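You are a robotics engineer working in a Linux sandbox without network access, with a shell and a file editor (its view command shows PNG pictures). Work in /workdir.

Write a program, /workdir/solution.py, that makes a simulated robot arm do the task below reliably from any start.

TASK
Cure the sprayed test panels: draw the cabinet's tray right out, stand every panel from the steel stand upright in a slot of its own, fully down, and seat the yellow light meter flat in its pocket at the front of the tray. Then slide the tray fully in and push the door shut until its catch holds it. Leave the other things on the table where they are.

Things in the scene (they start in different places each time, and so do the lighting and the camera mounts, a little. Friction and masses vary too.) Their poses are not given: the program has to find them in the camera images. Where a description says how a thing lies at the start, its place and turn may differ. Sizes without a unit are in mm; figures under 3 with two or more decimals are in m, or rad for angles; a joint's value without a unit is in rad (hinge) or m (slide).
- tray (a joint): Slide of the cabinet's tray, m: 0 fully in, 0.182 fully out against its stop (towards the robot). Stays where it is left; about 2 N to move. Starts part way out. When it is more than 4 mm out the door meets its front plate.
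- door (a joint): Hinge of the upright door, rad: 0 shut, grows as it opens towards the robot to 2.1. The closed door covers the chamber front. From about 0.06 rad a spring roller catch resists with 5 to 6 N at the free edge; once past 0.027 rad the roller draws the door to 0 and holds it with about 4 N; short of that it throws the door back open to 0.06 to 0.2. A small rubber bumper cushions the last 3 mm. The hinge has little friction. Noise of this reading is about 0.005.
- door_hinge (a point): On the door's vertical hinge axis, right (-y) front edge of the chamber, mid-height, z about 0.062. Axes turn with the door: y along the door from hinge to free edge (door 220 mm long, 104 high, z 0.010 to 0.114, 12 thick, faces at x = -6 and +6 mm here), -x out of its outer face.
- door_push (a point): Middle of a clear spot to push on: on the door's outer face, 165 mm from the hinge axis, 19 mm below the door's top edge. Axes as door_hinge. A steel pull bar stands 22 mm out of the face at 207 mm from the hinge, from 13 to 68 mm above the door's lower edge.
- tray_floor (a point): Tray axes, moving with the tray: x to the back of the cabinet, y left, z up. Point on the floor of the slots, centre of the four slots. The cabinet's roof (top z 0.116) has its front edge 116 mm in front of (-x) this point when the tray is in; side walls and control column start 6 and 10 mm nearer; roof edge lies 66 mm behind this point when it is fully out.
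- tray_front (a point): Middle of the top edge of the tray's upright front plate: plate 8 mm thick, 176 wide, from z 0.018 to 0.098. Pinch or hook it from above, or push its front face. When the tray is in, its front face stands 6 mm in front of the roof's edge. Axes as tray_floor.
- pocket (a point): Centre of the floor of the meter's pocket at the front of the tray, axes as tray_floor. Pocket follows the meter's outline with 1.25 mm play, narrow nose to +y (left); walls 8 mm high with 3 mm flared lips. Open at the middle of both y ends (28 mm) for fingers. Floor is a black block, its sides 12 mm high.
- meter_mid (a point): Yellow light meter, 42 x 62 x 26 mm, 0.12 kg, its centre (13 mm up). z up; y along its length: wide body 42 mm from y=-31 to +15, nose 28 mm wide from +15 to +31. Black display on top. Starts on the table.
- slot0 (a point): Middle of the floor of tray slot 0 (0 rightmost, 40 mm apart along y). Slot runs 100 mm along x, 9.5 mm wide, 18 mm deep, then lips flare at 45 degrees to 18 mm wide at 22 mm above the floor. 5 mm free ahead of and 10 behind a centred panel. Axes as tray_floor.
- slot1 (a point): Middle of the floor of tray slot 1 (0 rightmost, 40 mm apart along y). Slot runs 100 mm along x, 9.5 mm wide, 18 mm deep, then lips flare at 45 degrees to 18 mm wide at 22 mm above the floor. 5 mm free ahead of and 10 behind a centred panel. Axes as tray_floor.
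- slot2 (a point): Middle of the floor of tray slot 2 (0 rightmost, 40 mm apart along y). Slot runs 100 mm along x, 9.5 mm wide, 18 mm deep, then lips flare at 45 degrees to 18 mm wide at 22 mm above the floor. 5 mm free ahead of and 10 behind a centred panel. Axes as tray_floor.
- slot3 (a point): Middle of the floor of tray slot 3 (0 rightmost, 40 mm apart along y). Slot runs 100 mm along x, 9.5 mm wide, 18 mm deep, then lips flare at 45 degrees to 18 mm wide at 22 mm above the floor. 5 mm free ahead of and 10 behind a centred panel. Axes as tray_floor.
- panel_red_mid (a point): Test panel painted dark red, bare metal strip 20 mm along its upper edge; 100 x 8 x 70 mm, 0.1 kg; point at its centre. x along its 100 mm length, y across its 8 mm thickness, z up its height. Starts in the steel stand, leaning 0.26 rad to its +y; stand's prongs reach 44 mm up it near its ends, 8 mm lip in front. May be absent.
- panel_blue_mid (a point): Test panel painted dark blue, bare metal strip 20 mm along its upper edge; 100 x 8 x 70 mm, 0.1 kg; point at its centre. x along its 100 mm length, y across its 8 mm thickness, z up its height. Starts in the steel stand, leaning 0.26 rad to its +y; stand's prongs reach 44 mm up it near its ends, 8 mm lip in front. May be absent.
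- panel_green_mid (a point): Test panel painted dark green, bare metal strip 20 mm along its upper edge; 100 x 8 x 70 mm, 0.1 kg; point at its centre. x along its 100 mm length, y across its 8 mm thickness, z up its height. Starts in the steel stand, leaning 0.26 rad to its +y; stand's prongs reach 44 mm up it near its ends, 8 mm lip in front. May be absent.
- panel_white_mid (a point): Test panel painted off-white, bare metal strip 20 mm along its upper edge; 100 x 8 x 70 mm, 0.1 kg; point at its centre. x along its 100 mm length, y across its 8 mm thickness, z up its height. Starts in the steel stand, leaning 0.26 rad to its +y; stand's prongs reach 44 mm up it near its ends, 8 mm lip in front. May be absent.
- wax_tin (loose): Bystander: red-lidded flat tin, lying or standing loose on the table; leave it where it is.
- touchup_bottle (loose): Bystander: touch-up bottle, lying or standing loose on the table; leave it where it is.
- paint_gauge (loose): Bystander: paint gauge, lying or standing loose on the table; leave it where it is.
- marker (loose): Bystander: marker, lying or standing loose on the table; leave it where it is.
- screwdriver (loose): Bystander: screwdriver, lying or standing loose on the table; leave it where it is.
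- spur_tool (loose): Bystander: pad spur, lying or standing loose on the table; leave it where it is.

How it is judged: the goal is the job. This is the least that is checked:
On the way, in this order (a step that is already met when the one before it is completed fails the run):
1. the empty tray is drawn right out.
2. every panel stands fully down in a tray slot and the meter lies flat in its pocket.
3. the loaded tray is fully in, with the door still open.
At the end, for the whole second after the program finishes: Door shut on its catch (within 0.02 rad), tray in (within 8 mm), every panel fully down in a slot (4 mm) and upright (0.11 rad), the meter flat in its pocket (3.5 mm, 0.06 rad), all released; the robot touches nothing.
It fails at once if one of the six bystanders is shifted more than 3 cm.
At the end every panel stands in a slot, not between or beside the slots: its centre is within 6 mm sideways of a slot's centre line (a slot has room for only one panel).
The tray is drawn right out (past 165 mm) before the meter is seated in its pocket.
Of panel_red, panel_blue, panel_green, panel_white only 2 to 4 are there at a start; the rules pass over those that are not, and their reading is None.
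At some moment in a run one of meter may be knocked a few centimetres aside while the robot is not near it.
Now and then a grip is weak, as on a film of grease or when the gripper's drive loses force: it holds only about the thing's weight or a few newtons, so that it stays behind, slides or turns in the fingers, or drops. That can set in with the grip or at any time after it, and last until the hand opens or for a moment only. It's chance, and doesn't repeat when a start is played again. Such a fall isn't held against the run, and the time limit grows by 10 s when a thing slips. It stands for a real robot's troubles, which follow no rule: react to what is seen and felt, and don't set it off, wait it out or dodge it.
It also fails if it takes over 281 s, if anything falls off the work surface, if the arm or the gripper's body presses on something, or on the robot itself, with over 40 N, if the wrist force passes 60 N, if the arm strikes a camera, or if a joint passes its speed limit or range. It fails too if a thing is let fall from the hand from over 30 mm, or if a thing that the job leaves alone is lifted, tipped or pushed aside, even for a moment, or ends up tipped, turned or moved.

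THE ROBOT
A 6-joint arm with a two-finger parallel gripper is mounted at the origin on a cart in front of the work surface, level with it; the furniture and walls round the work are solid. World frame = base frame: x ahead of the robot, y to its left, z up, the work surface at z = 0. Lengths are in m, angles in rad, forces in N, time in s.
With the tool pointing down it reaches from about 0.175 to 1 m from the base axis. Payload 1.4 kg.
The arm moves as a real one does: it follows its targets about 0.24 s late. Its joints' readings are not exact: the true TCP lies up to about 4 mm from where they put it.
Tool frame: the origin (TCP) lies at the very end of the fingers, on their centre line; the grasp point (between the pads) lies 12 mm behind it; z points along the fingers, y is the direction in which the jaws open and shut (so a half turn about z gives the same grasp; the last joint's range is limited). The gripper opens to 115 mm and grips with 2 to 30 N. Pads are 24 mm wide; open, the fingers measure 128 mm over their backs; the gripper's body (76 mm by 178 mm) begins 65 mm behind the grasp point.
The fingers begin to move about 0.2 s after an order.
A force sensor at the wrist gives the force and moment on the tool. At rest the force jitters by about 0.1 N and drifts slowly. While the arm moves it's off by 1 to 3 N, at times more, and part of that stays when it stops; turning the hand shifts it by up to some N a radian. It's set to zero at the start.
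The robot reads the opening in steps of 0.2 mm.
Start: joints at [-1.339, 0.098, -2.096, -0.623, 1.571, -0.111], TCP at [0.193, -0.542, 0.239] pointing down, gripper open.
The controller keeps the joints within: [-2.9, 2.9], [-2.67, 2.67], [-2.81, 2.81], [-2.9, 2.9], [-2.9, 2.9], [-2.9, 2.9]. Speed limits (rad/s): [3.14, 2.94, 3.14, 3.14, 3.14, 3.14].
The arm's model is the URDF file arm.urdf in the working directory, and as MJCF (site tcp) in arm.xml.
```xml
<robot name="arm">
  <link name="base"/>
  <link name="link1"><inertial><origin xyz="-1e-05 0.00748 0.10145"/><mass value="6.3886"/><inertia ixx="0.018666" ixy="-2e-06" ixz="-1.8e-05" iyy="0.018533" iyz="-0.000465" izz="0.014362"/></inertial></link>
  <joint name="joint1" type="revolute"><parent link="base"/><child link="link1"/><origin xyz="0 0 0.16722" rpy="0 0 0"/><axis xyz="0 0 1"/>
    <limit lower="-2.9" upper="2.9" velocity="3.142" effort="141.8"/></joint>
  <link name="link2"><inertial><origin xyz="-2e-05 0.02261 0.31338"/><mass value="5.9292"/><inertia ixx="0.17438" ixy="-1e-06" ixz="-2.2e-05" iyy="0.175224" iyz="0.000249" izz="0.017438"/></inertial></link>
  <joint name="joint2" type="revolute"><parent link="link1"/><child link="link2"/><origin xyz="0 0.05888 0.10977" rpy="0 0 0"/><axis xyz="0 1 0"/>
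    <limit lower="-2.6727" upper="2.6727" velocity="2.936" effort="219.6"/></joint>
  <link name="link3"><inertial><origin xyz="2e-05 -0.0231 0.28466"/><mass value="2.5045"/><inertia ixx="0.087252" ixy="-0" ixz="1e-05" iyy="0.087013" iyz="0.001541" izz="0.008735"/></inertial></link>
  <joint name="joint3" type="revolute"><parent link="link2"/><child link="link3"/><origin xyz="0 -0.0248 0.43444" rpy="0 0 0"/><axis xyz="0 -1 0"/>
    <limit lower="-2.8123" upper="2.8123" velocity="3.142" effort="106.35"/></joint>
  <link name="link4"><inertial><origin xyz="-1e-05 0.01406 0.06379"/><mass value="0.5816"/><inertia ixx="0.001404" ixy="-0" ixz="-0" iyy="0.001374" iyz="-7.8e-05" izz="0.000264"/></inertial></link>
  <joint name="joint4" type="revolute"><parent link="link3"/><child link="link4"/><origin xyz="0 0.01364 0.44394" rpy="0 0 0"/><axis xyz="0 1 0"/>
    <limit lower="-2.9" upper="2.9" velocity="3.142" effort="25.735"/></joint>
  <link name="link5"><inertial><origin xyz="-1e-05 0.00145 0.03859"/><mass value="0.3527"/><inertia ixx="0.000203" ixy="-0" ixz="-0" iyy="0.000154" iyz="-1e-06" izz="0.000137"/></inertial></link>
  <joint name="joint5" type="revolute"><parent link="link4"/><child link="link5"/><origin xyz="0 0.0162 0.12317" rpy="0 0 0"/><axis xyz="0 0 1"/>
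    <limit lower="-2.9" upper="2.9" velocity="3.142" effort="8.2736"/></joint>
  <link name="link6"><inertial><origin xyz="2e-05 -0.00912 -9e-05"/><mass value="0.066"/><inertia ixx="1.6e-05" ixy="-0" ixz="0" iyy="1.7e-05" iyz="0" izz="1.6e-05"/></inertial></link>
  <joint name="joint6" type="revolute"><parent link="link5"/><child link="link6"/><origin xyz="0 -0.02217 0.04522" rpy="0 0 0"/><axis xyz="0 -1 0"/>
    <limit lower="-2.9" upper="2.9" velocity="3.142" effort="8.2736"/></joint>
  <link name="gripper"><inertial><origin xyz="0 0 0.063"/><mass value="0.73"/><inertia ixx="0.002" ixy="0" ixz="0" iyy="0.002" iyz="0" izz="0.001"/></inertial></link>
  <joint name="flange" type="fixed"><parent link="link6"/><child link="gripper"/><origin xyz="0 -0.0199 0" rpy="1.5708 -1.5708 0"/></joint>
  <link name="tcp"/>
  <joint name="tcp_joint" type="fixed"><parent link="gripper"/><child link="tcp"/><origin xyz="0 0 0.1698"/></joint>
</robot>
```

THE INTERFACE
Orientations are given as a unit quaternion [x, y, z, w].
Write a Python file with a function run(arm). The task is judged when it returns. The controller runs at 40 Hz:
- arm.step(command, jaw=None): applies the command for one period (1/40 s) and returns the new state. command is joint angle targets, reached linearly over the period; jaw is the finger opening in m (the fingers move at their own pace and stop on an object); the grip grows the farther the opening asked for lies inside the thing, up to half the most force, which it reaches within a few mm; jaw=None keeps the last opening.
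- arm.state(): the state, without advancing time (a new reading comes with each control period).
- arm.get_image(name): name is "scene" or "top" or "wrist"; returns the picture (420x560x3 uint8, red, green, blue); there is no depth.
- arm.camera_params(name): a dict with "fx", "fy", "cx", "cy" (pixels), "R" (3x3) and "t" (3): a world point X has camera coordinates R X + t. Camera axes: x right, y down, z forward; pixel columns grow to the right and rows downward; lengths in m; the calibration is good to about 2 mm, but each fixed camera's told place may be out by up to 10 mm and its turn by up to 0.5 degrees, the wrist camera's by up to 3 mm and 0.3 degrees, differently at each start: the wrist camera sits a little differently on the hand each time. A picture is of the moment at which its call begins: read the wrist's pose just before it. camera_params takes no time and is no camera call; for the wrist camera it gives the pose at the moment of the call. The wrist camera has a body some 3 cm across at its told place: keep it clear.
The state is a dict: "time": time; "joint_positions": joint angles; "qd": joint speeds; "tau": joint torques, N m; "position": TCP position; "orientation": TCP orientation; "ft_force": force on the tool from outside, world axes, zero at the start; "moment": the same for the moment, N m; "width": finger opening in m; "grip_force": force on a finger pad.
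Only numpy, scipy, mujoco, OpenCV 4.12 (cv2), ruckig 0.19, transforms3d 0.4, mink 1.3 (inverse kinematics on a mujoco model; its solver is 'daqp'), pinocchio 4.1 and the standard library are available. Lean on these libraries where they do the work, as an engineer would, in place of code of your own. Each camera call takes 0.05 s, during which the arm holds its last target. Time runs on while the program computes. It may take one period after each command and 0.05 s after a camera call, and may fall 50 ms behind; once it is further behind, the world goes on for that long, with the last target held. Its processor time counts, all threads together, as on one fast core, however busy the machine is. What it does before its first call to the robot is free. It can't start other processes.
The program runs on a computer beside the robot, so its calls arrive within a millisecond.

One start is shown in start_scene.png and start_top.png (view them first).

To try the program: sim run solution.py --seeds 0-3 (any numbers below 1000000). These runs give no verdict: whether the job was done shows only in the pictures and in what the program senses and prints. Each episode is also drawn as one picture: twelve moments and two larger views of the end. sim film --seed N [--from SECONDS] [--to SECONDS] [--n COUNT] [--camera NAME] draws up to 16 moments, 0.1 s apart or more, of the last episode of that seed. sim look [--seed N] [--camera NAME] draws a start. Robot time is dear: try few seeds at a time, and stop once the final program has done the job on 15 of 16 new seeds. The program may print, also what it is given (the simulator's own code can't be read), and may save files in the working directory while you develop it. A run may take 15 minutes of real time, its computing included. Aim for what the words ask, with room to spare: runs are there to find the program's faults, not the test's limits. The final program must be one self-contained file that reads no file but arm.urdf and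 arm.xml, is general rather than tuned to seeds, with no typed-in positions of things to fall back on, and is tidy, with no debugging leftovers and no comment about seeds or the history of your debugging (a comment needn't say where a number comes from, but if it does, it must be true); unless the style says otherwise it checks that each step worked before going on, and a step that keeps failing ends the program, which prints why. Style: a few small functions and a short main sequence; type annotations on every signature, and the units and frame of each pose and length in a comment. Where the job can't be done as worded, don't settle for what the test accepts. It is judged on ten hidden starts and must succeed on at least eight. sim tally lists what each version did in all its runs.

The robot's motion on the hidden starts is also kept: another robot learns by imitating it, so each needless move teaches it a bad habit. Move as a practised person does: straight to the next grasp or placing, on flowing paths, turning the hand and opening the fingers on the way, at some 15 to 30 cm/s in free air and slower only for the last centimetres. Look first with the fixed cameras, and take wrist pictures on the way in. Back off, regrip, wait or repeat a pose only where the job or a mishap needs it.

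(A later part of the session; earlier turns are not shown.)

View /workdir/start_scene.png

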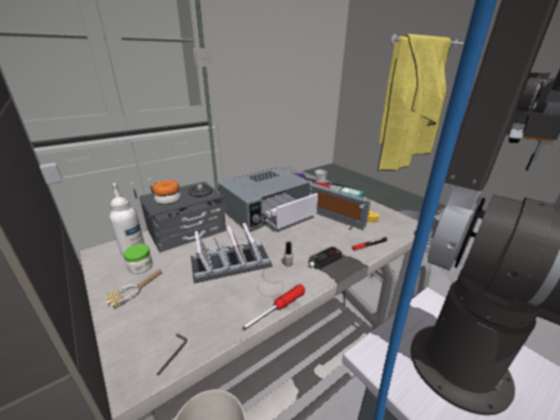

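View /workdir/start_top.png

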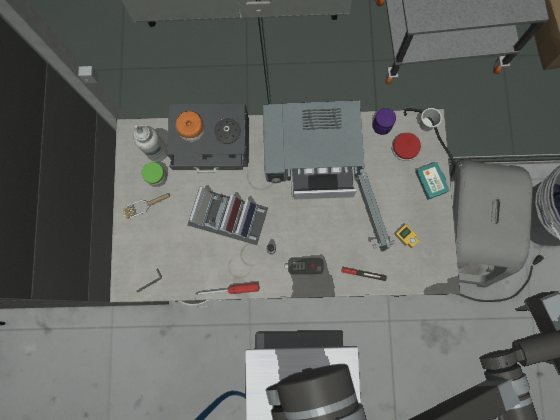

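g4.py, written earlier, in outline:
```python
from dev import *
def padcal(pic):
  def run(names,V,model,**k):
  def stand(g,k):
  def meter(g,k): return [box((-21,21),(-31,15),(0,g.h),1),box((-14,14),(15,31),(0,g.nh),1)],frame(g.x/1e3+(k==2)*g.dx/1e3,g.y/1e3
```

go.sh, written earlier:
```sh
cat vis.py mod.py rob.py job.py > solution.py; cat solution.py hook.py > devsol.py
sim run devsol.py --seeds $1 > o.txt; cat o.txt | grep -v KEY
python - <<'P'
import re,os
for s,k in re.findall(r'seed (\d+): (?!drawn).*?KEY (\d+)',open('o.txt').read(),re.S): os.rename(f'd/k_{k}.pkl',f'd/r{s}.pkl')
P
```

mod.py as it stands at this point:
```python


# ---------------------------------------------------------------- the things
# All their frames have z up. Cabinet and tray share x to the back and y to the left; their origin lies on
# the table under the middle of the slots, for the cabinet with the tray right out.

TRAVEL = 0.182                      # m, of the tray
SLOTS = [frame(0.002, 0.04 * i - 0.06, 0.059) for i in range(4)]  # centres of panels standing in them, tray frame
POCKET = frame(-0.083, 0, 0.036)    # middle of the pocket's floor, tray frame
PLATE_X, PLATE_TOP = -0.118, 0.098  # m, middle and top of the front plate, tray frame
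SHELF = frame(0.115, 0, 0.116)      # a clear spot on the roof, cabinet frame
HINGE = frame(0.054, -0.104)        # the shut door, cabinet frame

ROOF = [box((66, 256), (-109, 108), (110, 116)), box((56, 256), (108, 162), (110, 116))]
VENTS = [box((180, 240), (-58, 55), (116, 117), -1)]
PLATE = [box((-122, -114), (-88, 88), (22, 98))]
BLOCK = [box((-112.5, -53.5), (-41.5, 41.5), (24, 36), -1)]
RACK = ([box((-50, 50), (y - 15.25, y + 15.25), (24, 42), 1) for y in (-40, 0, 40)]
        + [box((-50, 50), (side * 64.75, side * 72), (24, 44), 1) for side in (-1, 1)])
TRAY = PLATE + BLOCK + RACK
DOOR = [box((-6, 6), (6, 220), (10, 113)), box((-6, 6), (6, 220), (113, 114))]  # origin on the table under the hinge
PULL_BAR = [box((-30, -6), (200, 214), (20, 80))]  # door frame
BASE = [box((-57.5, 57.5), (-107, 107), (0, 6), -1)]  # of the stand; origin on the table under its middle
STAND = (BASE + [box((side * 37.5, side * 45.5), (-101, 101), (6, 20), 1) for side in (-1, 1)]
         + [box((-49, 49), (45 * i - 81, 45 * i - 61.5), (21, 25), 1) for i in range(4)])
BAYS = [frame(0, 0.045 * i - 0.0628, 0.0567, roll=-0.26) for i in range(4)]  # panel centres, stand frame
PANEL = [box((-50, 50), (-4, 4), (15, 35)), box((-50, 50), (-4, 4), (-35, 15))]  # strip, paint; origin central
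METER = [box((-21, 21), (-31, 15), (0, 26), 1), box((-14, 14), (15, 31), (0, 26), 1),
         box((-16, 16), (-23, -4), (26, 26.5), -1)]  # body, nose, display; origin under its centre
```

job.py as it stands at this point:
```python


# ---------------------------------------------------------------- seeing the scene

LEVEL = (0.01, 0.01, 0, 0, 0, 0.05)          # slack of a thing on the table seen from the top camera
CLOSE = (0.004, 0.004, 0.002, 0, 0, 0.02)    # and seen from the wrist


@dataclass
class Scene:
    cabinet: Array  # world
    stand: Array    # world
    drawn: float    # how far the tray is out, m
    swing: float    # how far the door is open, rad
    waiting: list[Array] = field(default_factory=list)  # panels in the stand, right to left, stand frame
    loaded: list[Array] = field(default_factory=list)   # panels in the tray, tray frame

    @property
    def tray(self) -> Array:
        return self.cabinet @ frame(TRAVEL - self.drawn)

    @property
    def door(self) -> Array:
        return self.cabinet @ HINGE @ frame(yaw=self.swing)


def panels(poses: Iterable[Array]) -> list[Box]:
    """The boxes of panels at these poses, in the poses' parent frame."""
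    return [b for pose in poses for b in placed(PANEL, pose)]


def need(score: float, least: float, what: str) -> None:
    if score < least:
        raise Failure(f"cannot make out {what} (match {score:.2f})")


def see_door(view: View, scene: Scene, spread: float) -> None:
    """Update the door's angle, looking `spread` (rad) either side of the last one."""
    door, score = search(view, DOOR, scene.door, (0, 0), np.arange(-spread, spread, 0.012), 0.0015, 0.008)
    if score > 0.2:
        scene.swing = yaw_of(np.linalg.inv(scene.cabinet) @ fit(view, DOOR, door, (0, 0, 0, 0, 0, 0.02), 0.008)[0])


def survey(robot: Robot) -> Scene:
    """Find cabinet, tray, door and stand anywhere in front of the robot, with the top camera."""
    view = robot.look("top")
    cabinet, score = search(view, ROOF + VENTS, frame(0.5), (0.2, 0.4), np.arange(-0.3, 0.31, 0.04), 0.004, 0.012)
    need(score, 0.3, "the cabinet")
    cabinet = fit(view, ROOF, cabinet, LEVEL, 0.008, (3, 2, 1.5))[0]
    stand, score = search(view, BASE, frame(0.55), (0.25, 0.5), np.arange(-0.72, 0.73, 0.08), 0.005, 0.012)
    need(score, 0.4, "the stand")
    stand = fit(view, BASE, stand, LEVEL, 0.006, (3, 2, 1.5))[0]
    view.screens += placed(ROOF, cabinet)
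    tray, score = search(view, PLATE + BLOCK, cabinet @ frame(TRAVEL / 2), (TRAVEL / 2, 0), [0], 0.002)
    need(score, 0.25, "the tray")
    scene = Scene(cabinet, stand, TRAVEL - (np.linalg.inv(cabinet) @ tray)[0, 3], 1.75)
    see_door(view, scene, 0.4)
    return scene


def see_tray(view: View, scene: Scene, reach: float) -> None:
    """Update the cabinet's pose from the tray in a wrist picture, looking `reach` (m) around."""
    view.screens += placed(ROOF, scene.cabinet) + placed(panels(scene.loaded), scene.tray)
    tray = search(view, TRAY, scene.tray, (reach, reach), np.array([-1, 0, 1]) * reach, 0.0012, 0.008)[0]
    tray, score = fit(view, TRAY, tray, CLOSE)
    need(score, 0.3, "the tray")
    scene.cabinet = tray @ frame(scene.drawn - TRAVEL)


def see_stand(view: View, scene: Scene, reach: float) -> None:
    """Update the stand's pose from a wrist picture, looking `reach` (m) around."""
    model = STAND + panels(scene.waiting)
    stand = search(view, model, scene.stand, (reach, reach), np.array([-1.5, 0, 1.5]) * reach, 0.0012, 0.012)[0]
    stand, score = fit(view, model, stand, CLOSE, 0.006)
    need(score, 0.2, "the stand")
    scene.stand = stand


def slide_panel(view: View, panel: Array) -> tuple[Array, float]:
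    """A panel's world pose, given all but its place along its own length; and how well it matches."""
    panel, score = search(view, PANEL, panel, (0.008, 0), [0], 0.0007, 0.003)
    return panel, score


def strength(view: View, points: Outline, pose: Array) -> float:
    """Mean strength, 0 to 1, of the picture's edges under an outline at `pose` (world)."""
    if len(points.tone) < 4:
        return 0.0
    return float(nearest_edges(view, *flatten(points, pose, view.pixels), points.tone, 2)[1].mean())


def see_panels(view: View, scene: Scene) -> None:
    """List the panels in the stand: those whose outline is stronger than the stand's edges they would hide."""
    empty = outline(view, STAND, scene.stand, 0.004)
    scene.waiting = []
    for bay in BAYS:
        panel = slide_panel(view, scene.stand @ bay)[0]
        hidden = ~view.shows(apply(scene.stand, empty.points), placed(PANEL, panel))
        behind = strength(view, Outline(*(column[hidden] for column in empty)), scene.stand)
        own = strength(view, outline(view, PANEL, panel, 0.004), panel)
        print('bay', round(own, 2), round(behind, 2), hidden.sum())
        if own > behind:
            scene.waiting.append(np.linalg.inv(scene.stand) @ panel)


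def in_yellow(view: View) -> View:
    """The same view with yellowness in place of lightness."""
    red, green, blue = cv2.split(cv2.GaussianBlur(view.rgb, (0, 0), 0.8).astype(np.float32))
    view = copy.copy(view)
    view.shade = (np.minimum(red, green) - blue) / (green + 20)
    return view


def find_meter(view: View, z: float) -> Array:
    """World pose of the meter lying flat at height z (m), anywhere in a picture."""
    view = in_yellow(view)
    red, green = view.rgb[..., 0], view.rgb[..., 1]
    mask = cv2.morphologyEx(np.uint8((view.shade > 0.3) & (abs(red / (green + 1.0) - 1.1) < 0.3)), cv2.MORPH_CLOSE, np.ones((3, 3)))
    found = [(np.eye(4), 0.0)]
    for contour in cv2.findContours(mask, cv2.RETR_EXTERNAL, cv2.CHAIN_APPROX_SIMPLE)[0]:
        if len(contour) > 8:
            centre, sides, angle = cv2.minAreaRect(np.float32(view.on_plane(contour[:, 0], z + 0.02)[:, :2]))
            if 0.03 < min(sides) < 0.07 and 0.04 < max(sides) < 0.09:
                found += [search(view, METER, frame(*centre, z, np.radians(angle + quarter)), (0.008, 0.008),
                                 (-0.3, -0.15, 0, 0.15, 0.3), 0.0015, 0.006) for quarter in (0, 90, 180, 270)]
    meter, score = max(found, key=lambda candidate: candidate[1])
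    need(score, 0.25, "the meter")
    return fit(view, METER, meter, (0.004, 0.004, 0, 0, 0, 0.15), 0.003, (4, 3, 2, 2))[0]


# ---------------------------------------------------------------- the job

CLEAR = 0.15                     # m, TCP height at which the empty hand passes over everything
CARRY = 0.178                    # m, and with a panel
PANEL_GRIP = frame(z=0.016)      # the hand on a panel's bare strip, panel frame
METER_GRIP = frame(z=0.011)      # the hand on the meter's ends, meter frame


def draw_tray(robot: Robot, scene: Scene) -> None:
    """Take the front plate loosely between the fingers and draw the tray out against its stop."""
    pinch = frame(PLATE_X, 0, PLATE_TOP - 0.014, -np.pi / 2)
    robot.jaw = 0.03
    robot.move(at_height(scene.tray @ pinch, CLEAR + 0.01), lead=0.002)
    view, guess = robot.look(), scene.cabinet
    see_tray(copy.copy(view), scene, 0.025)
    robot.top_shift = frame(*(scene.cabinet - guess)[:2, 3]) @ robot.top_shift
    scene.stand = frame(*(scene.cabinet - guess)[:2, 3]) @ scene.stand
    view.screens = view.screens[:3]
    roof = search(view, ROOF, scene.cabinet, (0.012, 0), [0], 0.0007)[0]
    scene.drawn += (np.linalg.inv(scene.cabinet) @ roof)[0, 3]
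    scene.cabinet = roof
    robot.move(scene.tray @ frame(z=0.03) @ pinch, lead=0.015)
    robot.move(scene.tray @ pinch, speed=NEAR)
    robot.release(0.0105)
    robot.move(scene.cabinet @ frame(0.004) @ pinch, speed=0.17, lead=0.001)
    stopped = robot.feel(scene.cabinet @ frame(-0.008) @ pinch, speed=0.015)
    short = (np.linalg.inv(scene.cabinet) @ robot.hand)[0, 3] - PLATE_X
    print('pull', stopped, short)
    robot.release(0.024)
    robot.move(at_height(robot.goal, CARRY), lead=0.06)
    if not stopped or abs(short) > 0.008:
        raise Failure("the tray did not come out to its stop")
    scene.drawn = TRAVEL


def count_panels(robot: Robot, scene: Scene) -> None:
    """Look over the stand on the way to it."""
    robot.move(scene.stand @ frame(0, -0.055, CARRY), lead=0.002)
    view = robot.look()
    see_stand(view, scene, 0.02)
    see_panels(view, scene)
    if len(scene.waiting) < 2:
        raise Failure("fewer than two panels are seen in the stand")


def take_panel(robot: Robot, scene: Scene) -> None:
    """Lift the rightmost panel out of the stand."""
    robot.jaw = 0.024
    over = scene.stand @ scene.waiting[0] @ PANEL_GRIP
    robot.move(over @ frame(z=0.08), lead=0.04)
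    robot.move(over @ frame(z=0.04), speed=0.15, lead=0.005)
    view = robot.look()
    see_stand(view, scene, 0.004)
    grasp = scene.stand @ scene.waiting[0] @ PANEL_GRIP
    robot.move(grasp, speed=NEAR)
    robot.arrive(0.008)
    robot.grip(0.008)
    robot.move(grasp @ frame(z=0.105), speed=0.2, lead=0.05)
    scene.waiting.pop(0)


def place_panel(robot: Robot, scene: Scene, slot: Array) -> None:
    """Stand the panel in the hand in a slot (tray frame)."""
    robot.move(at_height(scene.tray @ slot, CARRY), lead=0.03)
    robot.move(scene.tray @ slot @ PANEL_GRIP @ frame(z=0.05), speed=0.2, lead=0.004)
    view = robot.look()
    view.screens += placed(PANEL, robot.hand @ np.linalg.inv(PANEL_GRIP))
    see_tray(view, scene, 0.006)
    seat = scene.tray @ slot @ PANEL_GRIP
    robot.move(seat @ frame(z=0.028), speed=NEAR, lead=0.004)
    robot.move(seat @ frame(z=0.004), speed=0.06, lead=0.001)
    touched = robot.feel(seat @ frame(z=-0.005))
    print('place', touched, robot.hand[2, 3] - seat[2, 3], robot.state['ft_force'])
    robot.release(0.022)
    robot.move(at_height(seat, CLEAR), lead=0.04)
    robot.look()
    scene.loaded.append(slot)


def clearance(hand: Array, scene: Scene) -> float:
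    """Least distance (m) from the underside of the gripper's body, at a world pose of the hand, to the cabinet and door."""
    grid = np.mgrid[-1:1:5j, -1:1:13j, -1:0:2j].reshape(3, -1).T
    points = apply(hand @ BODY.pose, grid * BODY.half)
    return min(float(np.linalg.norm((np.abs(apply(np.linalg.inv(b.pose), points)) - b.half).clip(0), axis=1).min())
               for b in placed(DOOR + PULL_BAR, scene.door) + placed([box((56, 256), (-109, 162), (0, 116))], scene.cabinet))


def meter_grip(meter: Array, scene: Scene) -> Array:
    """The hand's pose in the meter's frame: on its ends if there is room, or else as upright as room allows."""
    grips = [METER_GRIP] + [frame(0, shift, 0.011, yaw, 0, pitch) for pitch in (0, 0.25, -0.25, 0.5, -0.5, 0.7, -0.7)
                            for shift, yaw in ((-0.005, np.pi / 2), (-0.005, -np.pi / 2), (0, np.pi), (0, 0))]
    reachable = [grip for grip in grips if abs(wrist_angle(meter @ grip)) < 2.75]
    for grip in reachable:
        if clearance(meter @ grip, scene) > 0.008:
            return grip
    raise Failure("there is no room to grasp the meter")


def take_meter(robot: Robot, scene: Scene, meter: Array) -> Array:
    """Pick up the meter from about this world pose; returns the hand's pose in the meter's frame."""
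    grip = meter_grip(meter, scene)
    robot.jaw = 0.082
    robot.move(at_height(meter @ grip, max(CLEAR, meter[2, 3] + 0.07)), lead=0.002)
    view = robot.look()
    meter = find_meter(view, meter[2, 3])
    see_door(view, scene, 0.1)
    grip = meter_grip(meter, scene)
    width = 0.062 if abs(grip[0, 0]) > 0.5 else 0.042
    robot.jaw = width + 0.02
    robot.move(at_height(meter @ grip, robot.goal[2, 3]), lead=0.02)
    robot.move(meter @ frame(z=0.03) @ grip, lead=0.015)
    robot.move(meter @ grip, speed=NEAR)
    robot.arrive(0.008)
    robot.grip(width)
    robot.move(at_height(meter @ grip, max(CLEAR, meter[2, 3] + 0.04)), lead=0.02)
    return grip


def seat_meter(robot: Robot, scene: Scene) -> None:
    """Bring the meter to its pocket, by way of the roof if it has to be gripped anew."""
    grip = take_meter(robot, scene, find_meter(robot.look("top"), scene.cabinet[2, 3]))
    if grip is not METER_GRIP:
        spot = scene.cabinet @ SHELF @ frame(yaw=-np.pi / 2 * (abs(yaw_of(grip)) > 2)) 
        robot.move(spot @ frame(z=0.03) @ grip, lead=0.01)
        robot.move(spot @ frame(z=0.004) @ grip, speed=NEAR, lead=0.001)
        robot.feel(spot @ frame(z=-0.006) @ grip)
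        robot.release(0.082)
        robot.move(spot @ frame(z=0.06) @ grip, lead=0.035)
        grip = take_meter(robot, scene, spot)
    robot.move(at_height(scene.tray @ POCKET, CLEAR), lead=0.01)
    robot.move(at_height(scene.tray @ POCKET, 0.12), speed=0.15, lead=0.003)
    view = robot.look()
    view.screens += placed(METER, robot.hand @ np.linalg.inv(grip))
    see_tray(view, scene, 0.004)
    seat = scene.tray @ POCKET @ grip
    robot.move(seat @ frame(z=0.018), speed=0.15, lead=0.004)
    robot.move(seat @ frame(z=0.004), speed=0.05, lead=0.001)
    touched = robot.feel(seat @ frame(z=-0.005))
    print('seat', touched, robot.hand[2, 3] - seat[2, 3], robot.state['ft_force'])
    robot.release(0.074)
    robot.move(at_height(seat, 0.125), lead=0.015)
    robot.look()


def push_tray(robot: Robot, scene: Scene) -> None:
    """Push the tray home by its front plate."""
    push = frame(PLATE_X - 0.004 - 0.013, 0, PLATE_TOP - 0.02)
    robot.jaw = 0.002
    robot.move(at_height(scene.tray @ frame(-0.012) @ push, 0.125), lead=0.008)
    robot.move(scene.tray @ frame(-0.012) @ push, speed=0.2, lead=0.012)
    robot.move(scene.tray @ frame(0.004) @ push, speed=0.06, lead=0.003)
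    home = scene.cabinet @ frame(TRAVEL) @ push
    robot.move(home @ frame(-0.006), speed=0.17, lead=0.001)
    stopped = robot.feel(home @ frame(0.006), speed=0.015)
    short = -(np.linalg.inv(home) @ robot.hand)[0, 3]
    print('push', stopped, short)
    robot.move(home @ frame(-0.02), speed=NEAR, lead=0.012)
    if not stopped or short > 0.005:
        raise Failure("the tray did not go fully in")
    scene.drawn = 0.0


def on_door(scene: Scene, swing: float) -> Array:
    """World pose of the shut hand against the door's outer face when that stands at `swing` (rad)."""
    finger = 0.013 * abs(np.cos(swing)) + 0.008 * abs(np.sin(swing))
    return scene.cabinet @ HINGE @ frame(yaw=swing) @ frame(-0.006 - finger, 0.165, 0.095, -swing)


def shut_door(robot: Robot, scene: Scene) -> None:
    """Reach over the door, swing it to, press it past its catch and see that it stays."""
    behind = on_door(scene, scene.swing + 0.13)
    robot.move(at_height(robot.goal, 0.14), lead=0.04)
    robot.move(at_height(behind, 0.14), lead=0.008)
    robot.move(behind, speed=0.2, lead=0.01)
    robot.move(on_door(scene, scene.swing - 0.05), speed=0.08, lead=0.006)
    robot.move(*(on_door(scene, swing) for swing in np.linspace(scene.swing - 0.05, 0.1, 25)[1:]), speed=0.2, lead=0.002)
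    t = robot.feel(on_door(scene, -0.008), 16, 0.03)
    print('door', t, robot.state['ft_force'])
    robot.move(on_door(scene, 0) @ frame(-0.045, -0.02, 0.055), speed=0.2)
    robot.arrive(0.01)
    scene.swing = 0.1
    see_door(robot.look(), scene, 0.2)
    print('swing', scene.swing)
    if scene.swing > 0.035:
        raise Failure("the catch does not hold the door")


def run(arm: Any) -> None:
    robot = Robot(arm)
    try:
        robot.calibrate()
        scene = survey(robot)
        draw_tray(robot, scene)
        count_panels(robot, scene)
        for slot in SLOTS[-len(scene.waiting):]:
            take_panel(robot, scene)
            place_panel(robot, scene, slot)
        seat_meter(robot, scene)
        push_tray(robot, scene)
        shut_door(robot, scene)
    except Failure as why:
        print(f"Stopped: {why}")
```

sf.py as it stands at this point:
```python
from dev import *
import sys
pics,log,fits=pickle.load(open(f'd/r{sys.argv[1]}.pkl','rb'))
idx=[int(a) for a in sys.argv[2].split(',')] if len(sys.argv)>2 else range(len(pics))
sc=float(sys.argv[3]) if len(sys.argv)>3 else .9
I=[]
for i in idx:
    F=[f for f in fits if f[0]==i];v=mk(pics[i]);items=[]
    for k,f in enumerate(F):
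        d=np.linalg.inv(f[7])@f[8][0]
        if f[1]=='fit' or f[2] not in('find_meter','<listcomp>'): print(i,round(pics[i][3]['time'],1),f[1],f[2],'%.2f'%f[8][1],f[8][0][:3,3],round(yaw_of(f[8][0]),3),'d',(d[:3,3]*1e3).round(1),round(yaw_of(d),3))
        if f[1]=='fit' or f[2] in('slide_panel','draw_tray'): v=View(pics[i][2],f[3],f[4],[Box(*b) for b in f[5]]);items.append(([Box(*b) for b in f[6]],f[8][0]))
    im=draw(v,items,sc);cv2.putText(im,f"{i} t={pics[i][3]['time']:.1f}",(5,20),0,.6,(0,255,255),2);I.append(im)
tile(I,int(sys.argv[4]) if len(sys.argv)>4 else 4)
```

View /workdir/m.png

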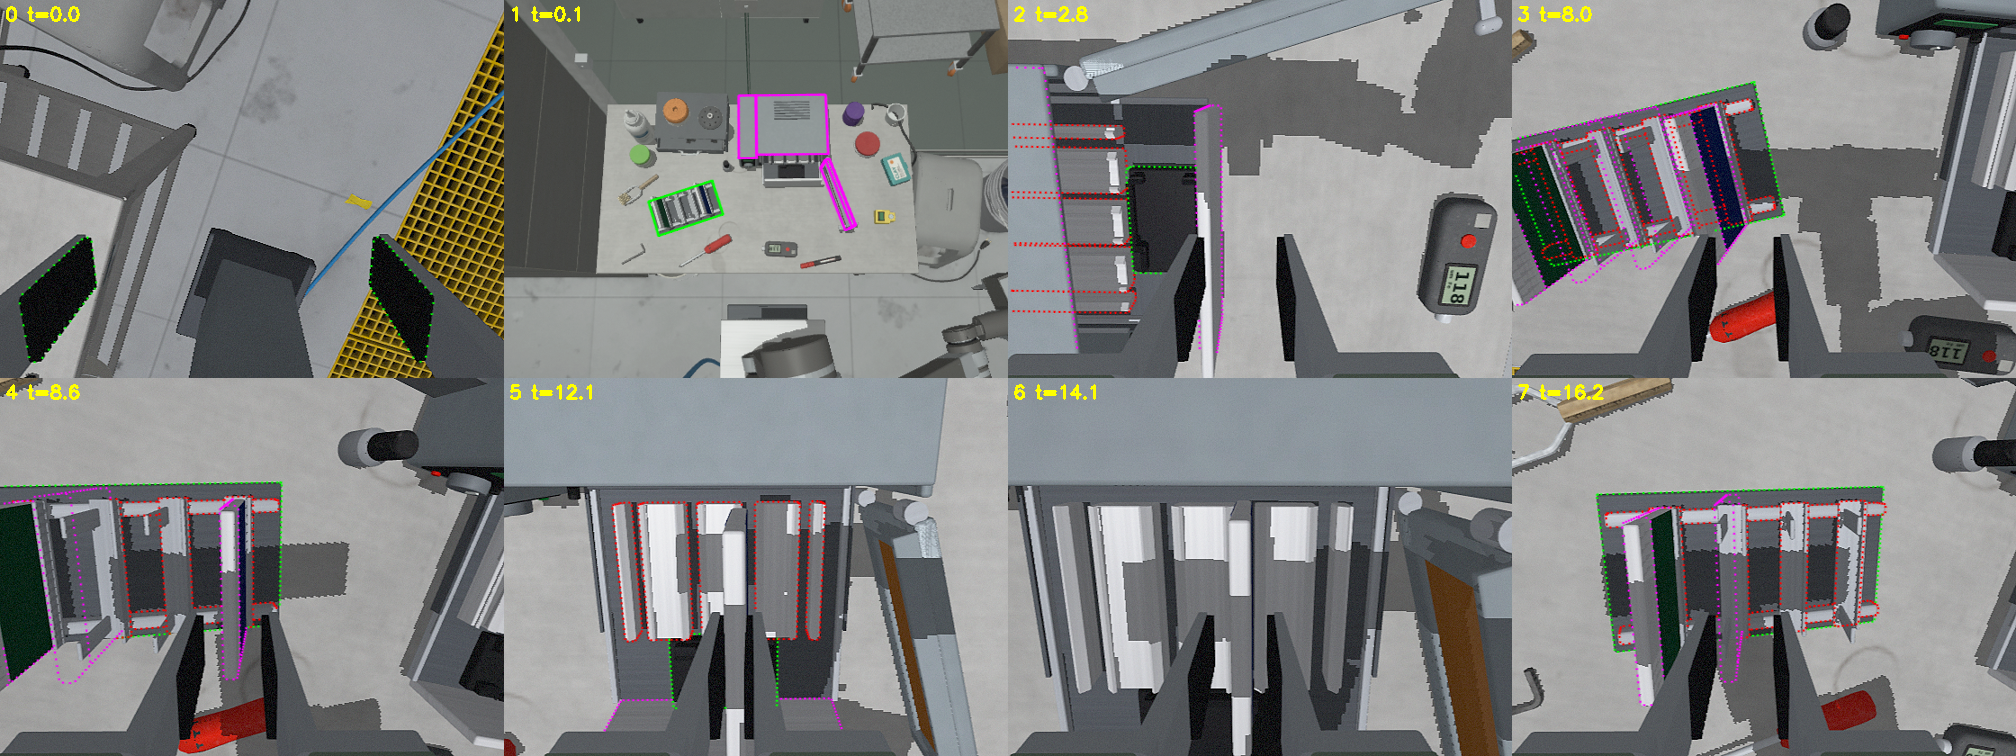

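```bash
cd /workdir; cat > g5.py <<'E'
from g4 import *
exec(open('mod.py').read())
corr=padcal(pics[2])[0]
p2=pickle.load(open('d/r0.pkl','rb'))[0]
def run(names,V,model,**k):
    f=lambda x,k:model(type('G',(),dict(zip(names,x))),k)
    x=calib(V,f,[a for a,b in names.values()],[b for a,b in names.values()],**k);print({n:round(float(a),3) for n,a in zip(names,x)});return [draw(v,[f(x,k)],1.15) for k,v in enumerate(V)]
def roof(g,k): return [box((g.x,256),(-108,108),(g.z,116))],frame(.578,-.0594,0,.019)
I=run(dict(x=(66,3),z=(104,6)),[mk(p,corr) for p in(p2[2],pics[6],pics[13],pics[16],p2[5],pics[7])],roof)
def pr(g,k): return [b for i in (1,2) for b in placed([box((s*g.x0,s*g.x1),(g.y0,g.y1),(-35,g.z),1) for s in(-1,1)],BAYS[i])],frame(.4976,.2803,0,.33)
I+=run(dict(x0=(36,3),x1=(46,3),y0=(4,1),y1=(6,1),z=(9,2)),[mk(p,corr) for p in(pics[18],pics[22],p2[4])],pr,sp=.002)
tile(I,3)
E
python g5.py
```

View /workdir/m.png

```text
res 0.4031542415975502 30.74966479336029
{'x': 65.914, 'z': 120.527}
res 0.21232316284813832 50.720979723412285
{'x0': 43.461, 'x1': 49.44, 'y0': 3.841, 'y1': -5.591, 'z': 16.65}
```

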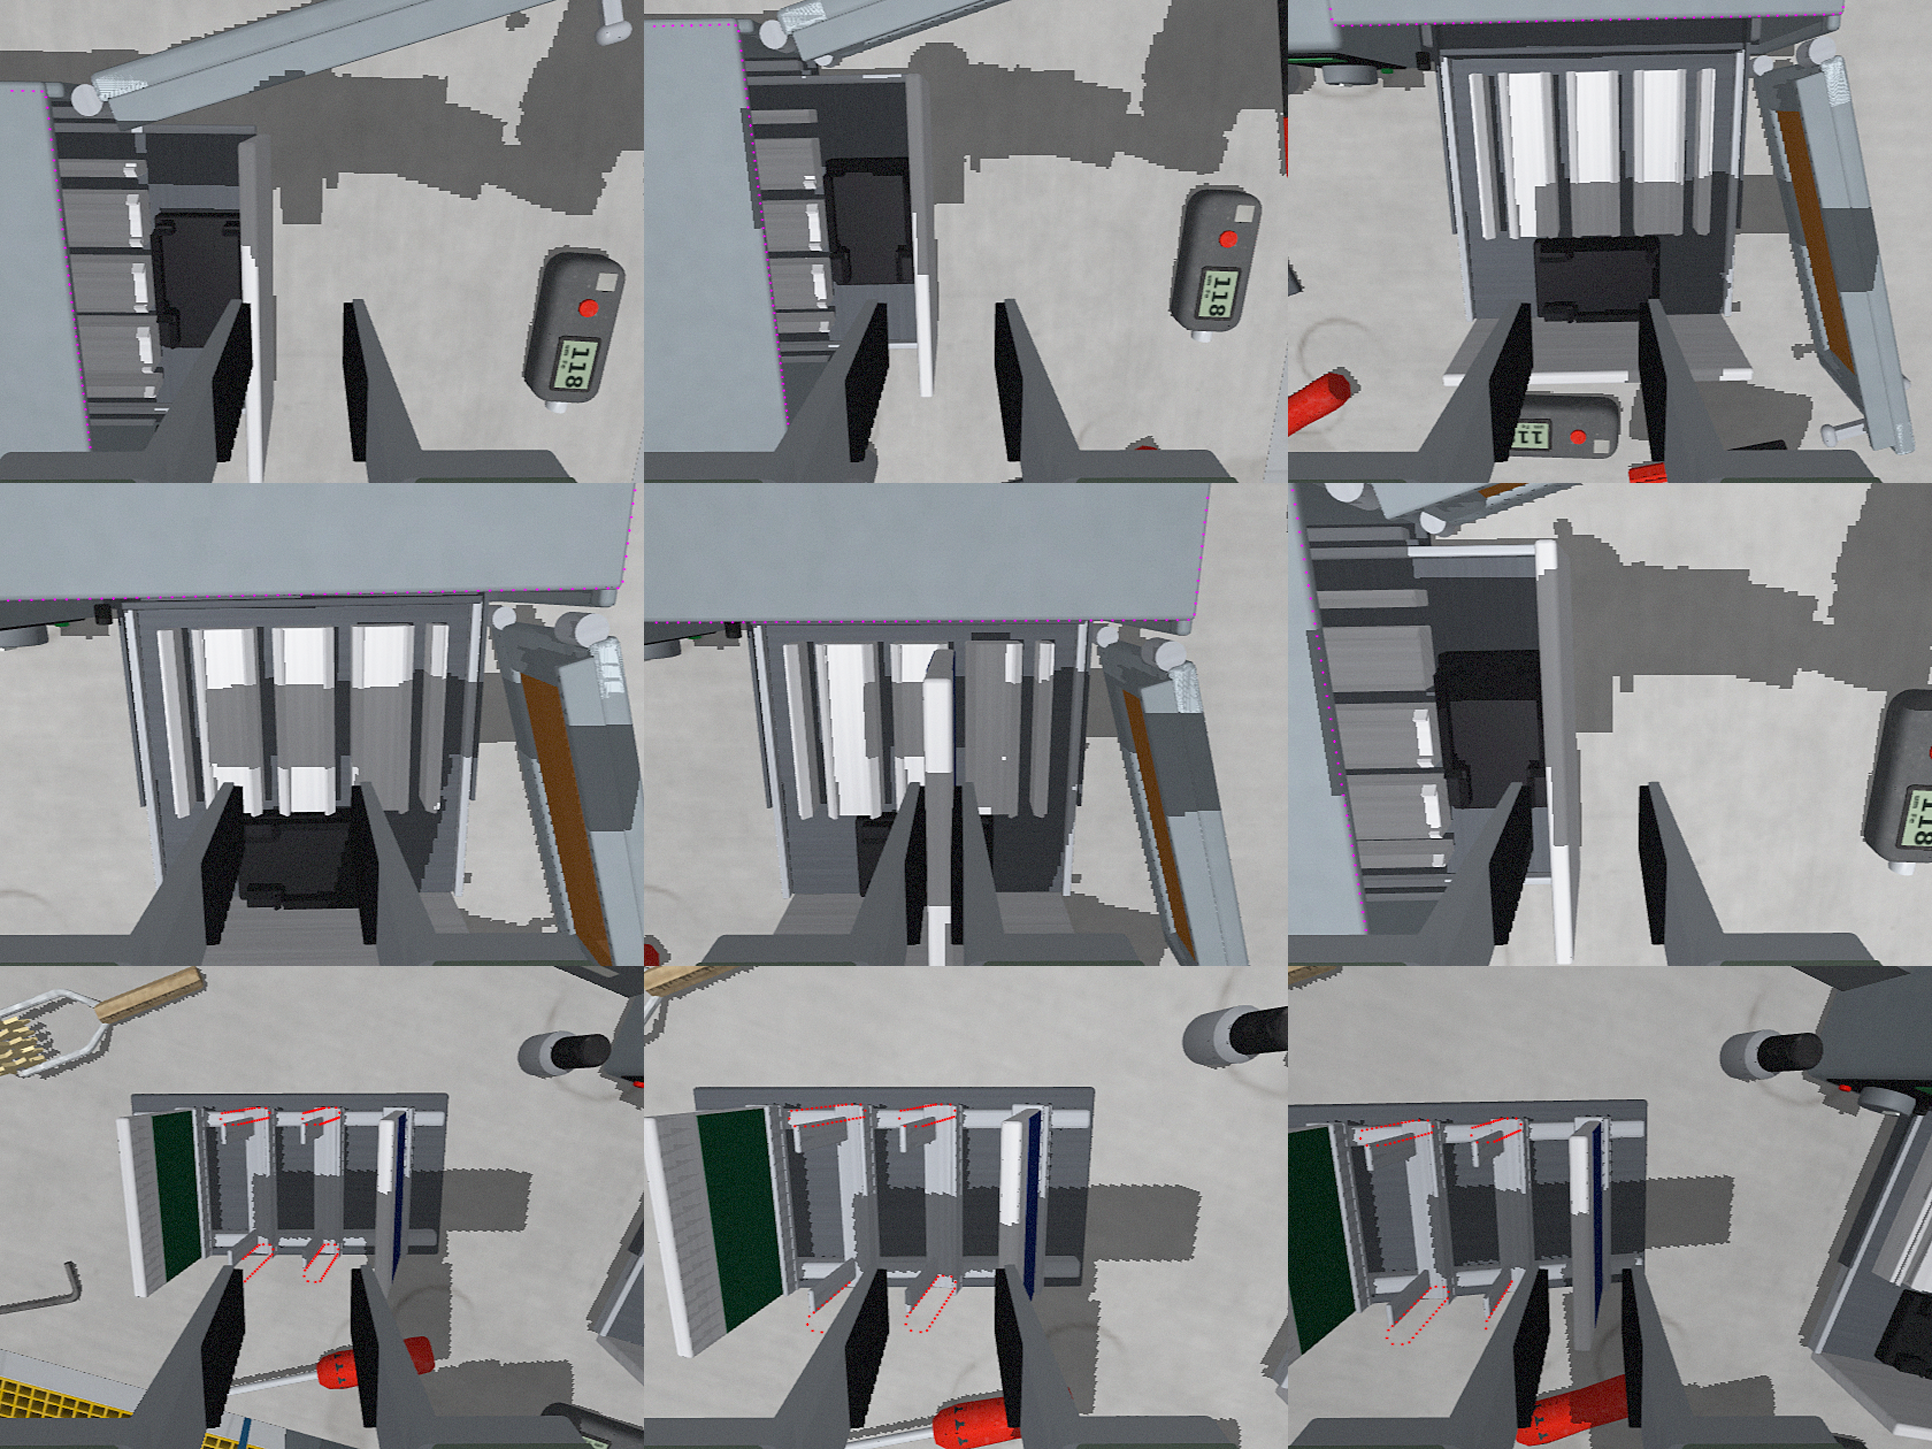

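```bash
cd /workdir; sed -i 's/x0=(36,3),x1=(46,3),y0=(4,1),y1=(6,1)/x0=(31,3),x1=(42,3),y0=(4,.1),y1=(6.5,.3)/; s/(-35,g.z),1)/(-35,g.z),0)/' g5.py; python g5.py
python - <<'E'
import re
t=open('mod.py').read()
t=t.replace("(110, 116)","(115, 116)");open('mod.py','w').write(t)
E
```

```text
res 0.4031542415975502 30.74966479336029
{'x': 65.914, 'z': 120.527}
res 0.40152903877419666 59.66106740123489
{'x0': 31.864, 'x1': 43.395, 'y0': 4.117, 'y1': 5.58, 'z': 12.06}
```

```bash
cd /workdir; python - <<'E'
t=open('mod.py').read()
a=t.index("STAND = (BASE");b=t.index("PANEL = [")
t=t[:a]+'''BAYS = [frame(0, 0.045 * i - 0.0628, 0.0567, roll=-0.26) for i in range(4)]  # panel centres, stand frame
STAND = (BASE + [box((side * 37.5, side * 45.5), (-101, 101), (6, 20), 1) for side in (-1, 1)]
         + [box((-49, 49), (45 * i - 81, 45 * i - 61.5), (21, 25), 1) for i in range(4)])  # base, rails, ledges
PRONGS = [b for bay in BAYS for b in placed([box((side * 32, side * 43), (4, 6), (-35, 11)) for side in (-1, 1)], bay)]
'''+t[b:]
open('mod.py','w').write(t)
t=open('job.py').read()
a=t.index("def slide_panel");b=t.index("def in_yellow")
t=t[:a]+'''def see_panels(view: View, scene: Scene) -> None:
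    """List the panels in the stand: the choice of bays that best explains which edges show and which don't."""
    poses = [search(view, PANEL, scene.stand @ bay, (0.006, 0), [0], 0.001, 0.005)[0] for bay in BAYS]
    points, evidence, owner = [], [], []
    for index, (model, pose) in enumerate([(PANEL, pose) for pose in poses] + [(STAND + PRONGS, scene.stand)]):
        edges = outline(view, model, pose, 0.004)
        points.append(apply(pose, edges.points))
        evidence.append(nearest_edges(view, *flatten(edges, pose, view.pixels), edges.tone, 1.5)[1] - 0.5)
        owner.append(np.full(len(edges.tone), index))
    points, evidence, owner = map(np.concatenate, (points, evidence, owner))
    hides = np.array([~view.shows(points, placed(PANEL, pose)) for pose in poses])
    choices = [list(bays) for count in (2, 3, 4) for bays in itertools.combinations(range(4), count)]
    best = max(choices, key=lambda bays: evidence[np.isin(owner, bays + [4]) & ~hides[bays].any(0)].sum())
    print('bays', sorted([(round(float(evidence[np.isin(owner, bays + [4]) & ~hides[bays].any(0)].sum()), 1), bays) for bays in choices])[::-1][:3])
    scene.waiting = [np.linalg.inv(scene.stand) @ poses[bay] for bay in best]


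'''+t[b:]
t=t.replace('''    robot.move(scene.stand @ frame(0, -0.055, CARRY), lead=0.002)
''','''    robot.move(scene.stand @ frame(0, -0.025, CARRY), lead=0.002)
    robot.arrive(0.035)
''').replace('''    if len(scene.waiting) < 2:
        raise Failure("fewer than two panels are seen in the stand")
''','')
open('job.py','w').write(t)
t=open('sf.py').read().replace("'slide_panel',","");open('sf.py','w').write(t)
E
bash go.sh 0-1; python sf.py 0
```

View /workdir/m.png

```text
seed 0: ran (36.63 s, 0.26 s of it while the program computed)
  peaks (forces smoothed over 0.04 s; joint_speed as a share of its limit): {'wrist_N': 29.52, 'joint_speed': 0.38}
  printed:
    pull True -0.0024747760372773042
    bays [(167.2, [0, 3]), (148.5, [0, 1, 3]), (133.1, [0, 2, 3])]
    place True 0.00034955782037496275 [-2.89201405e+00 -5.36420998e-03  5.87202094e+00]
    place True 0.0002988176496685341 [-2.81028984 -0.33085493  7.21363564]
    seat True -0.0019335429817105287 [-4.36765028  1.596056    8.38679054]
    push True 0.003006823064102382
    Stopped: the hand met something on its way
seed 1: ran (43.99 s, 0.12 s of it while the program computed)
  peaks (forces smoothed over 0.04 s; joint_speed as a share of its limit): {'wrist_N': 36.83, 'joint_speed': 0.28}
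  printed:
    pull True -0.0028898887446273114
    bays [(109.4, [1, 2, 3]), (89.6, [0, 1, 2, 3]), (76.2, [2, 3])]
    place True -0.00046001994512860633 [-3.90254747  0.28396657  6.26827392]
    place True -0.0009875956674390146 [-3.95352461  0.29007889  6.58293121]
    place True -0.0014435913720593357 [-3.54532058  0.01574705  6.8940729 ]
    seat True -0.0009011605413458829 [-4.11104993  1.28703517 10.32946996]
    push True 0.004583181685149262
    Stopped: the hand met something on its way
seed 0 drawn, picture: /workdir/pics/film_29_0.png
seed 1 drawn, picture: /workdir/pics/film_29_1.png
2 run
0 0.0 fit calibrate 0.85 [ 0.192  -0.5401  0.2419] -1.227 d [-1.7 -0.7  3.5] 0.001
1 0.1 search survey 0.46 [ 0.58  -0.056  0.   ] -0.02 d [ 80. -56.   0.] -0.02
1 0.1 fit survey 0.46 [ 0.5815 -0.0577  0.    ] -0.002 d [ 1.5 -1.7  0. ] 0.018
1 0.1 search survey 0.69 [0.505 0.28  0.   ] 0.32 d [-45. 280.   0.] 0.32
1 0.1 fit survey 0.73 [0.5029 0.2768 0.    ] 0.319 d [-3.  -2.3  0. ] -0.001
1 0.1 search survey 0.48 [ 0.6885 -0.0579  0.    ] -0.002 d [16.  0.  0.] -0.0
1 0.1 search see_door 0.26 [ 0.6353 -0.1618  0.    ] 1.72 d [0. 0. 0.] -0.028
1 0.1 fit see_door 0.30 [ 0.6353 -0.1618  0.    ] 1.719 d [0. 0. 0.] -0.002
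2 2.9 search see_tray 0.65 [ 0.6885 -0.0579  0.    ] 0.023 d [0. 0. 0.] 0.025
2 2.9 fit see_tray 0.57 [ 0.6884 -0.0584  0.0002] 0.011 d [-0.1 -0.5  0.2] -0.013
2 2.9 search draw_tray 0.69 [ 0.5786 -0.0596  0.0002] 0.011 d [-2.8  0.   0. ] -0.0
3 8.0 search see_stand 0.36 [0.4972 0.2807 0.    ] 0.319 d [-3.6  7.2  0. ] -0.0
3 8.0 fit see_stand 0.45 [0.498  0.2803 0.0013] 0.329 d [ 0.7 -0.6  1.3] 0.01
3 8.0 search see_panels 0.43 [0.5164 0.2203 0.058 ] 0.329 d [-2.  0.  0.] 0.0
3 8.0 search see_panels 0.18 [0.5019 0.2628 0.058 ] 0.329 d [-2.  0.  0.] 0.0
3 8.0 search see_panels 0.15 [0.4873 0.3054 0.058 ] 0.329 d [-2.  0. -0.] 0.0
3 8.0 search see_panels 0.47 [0.4728 0.348  0.058 ] 0.329 d [-2.  0. -0.] 0.0
4 8.6 search see_stand 0.64 [0.498  0.2803 0.0013] 0.329 d [-0. -0.  0.] -0.0
4 8.6 fit see_stand 0.64 [0.4975 0.2801 0.0003] 0.329 d [-0.6 -0.  -1. ] 0.0
5 12.0 search see_tray 0.73 [ 0.5786 -0.0584  0.0002] 0.017 d [0.  1.2 0. ] 0.006
5 12.0 fit see_tray 0.67 [ 0.5775 -0.059  -0.0015] 0.018 d [-1.1 -0.6 -1.7] 0.001
7 16.1 search see_stand 0.55 [0.4975 0.2801 0.0003] 0.329 d [ 0. -0.  0.] -0.0
7 16.1 fit see_stand 0.56 [ 0.4972  0.2806 -0.0009] 0.331 d [-0.1  0.6 -1.1] 0.002
8 19.8 search see_tray 0.77 [ 0.5799 -0.059  -0.0015] 0.018 d [2.4 0.  0. ] 0.0
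8 19.8 fit see_tray 0.68 [ 0.5797 -0.059  -0.0026] 0.014 d [-0.3 -0.  -1.1] -0.004
10 21.9 fit find_meter 0.61 [ 0.4685 -0.3589 -0.0026] 3.13 d [-0.8  0.2  0. ] -0.004
11 24.5 fit find_meter 0.60 [ 0.4694 -0.3553 -0.0026] 3.117 d [-0.8 -0.6  0. ] 0.001
11 24.5 search see_door 0.53 [ 0.6351 -0.1622 -0.0026] 1.826 d [0. 0. 0.] 0.092
11 24.5 fit see_door 0.38 [ 0.6351 -0.1622 -0.0026] 1.828 d [0. 0. 0.] 0.001
12 29.8 search see_tray 0.80 [ 0.5821 -0.059  -0.0026] 0.018 d [2.4 0.  0. ] 0.004
12 29.8 fit see_tray 0.66 [ 0.5817 -0.0592 -0.0014] 0.021 d [-0.4 -0.2  1.2] 0.003
```

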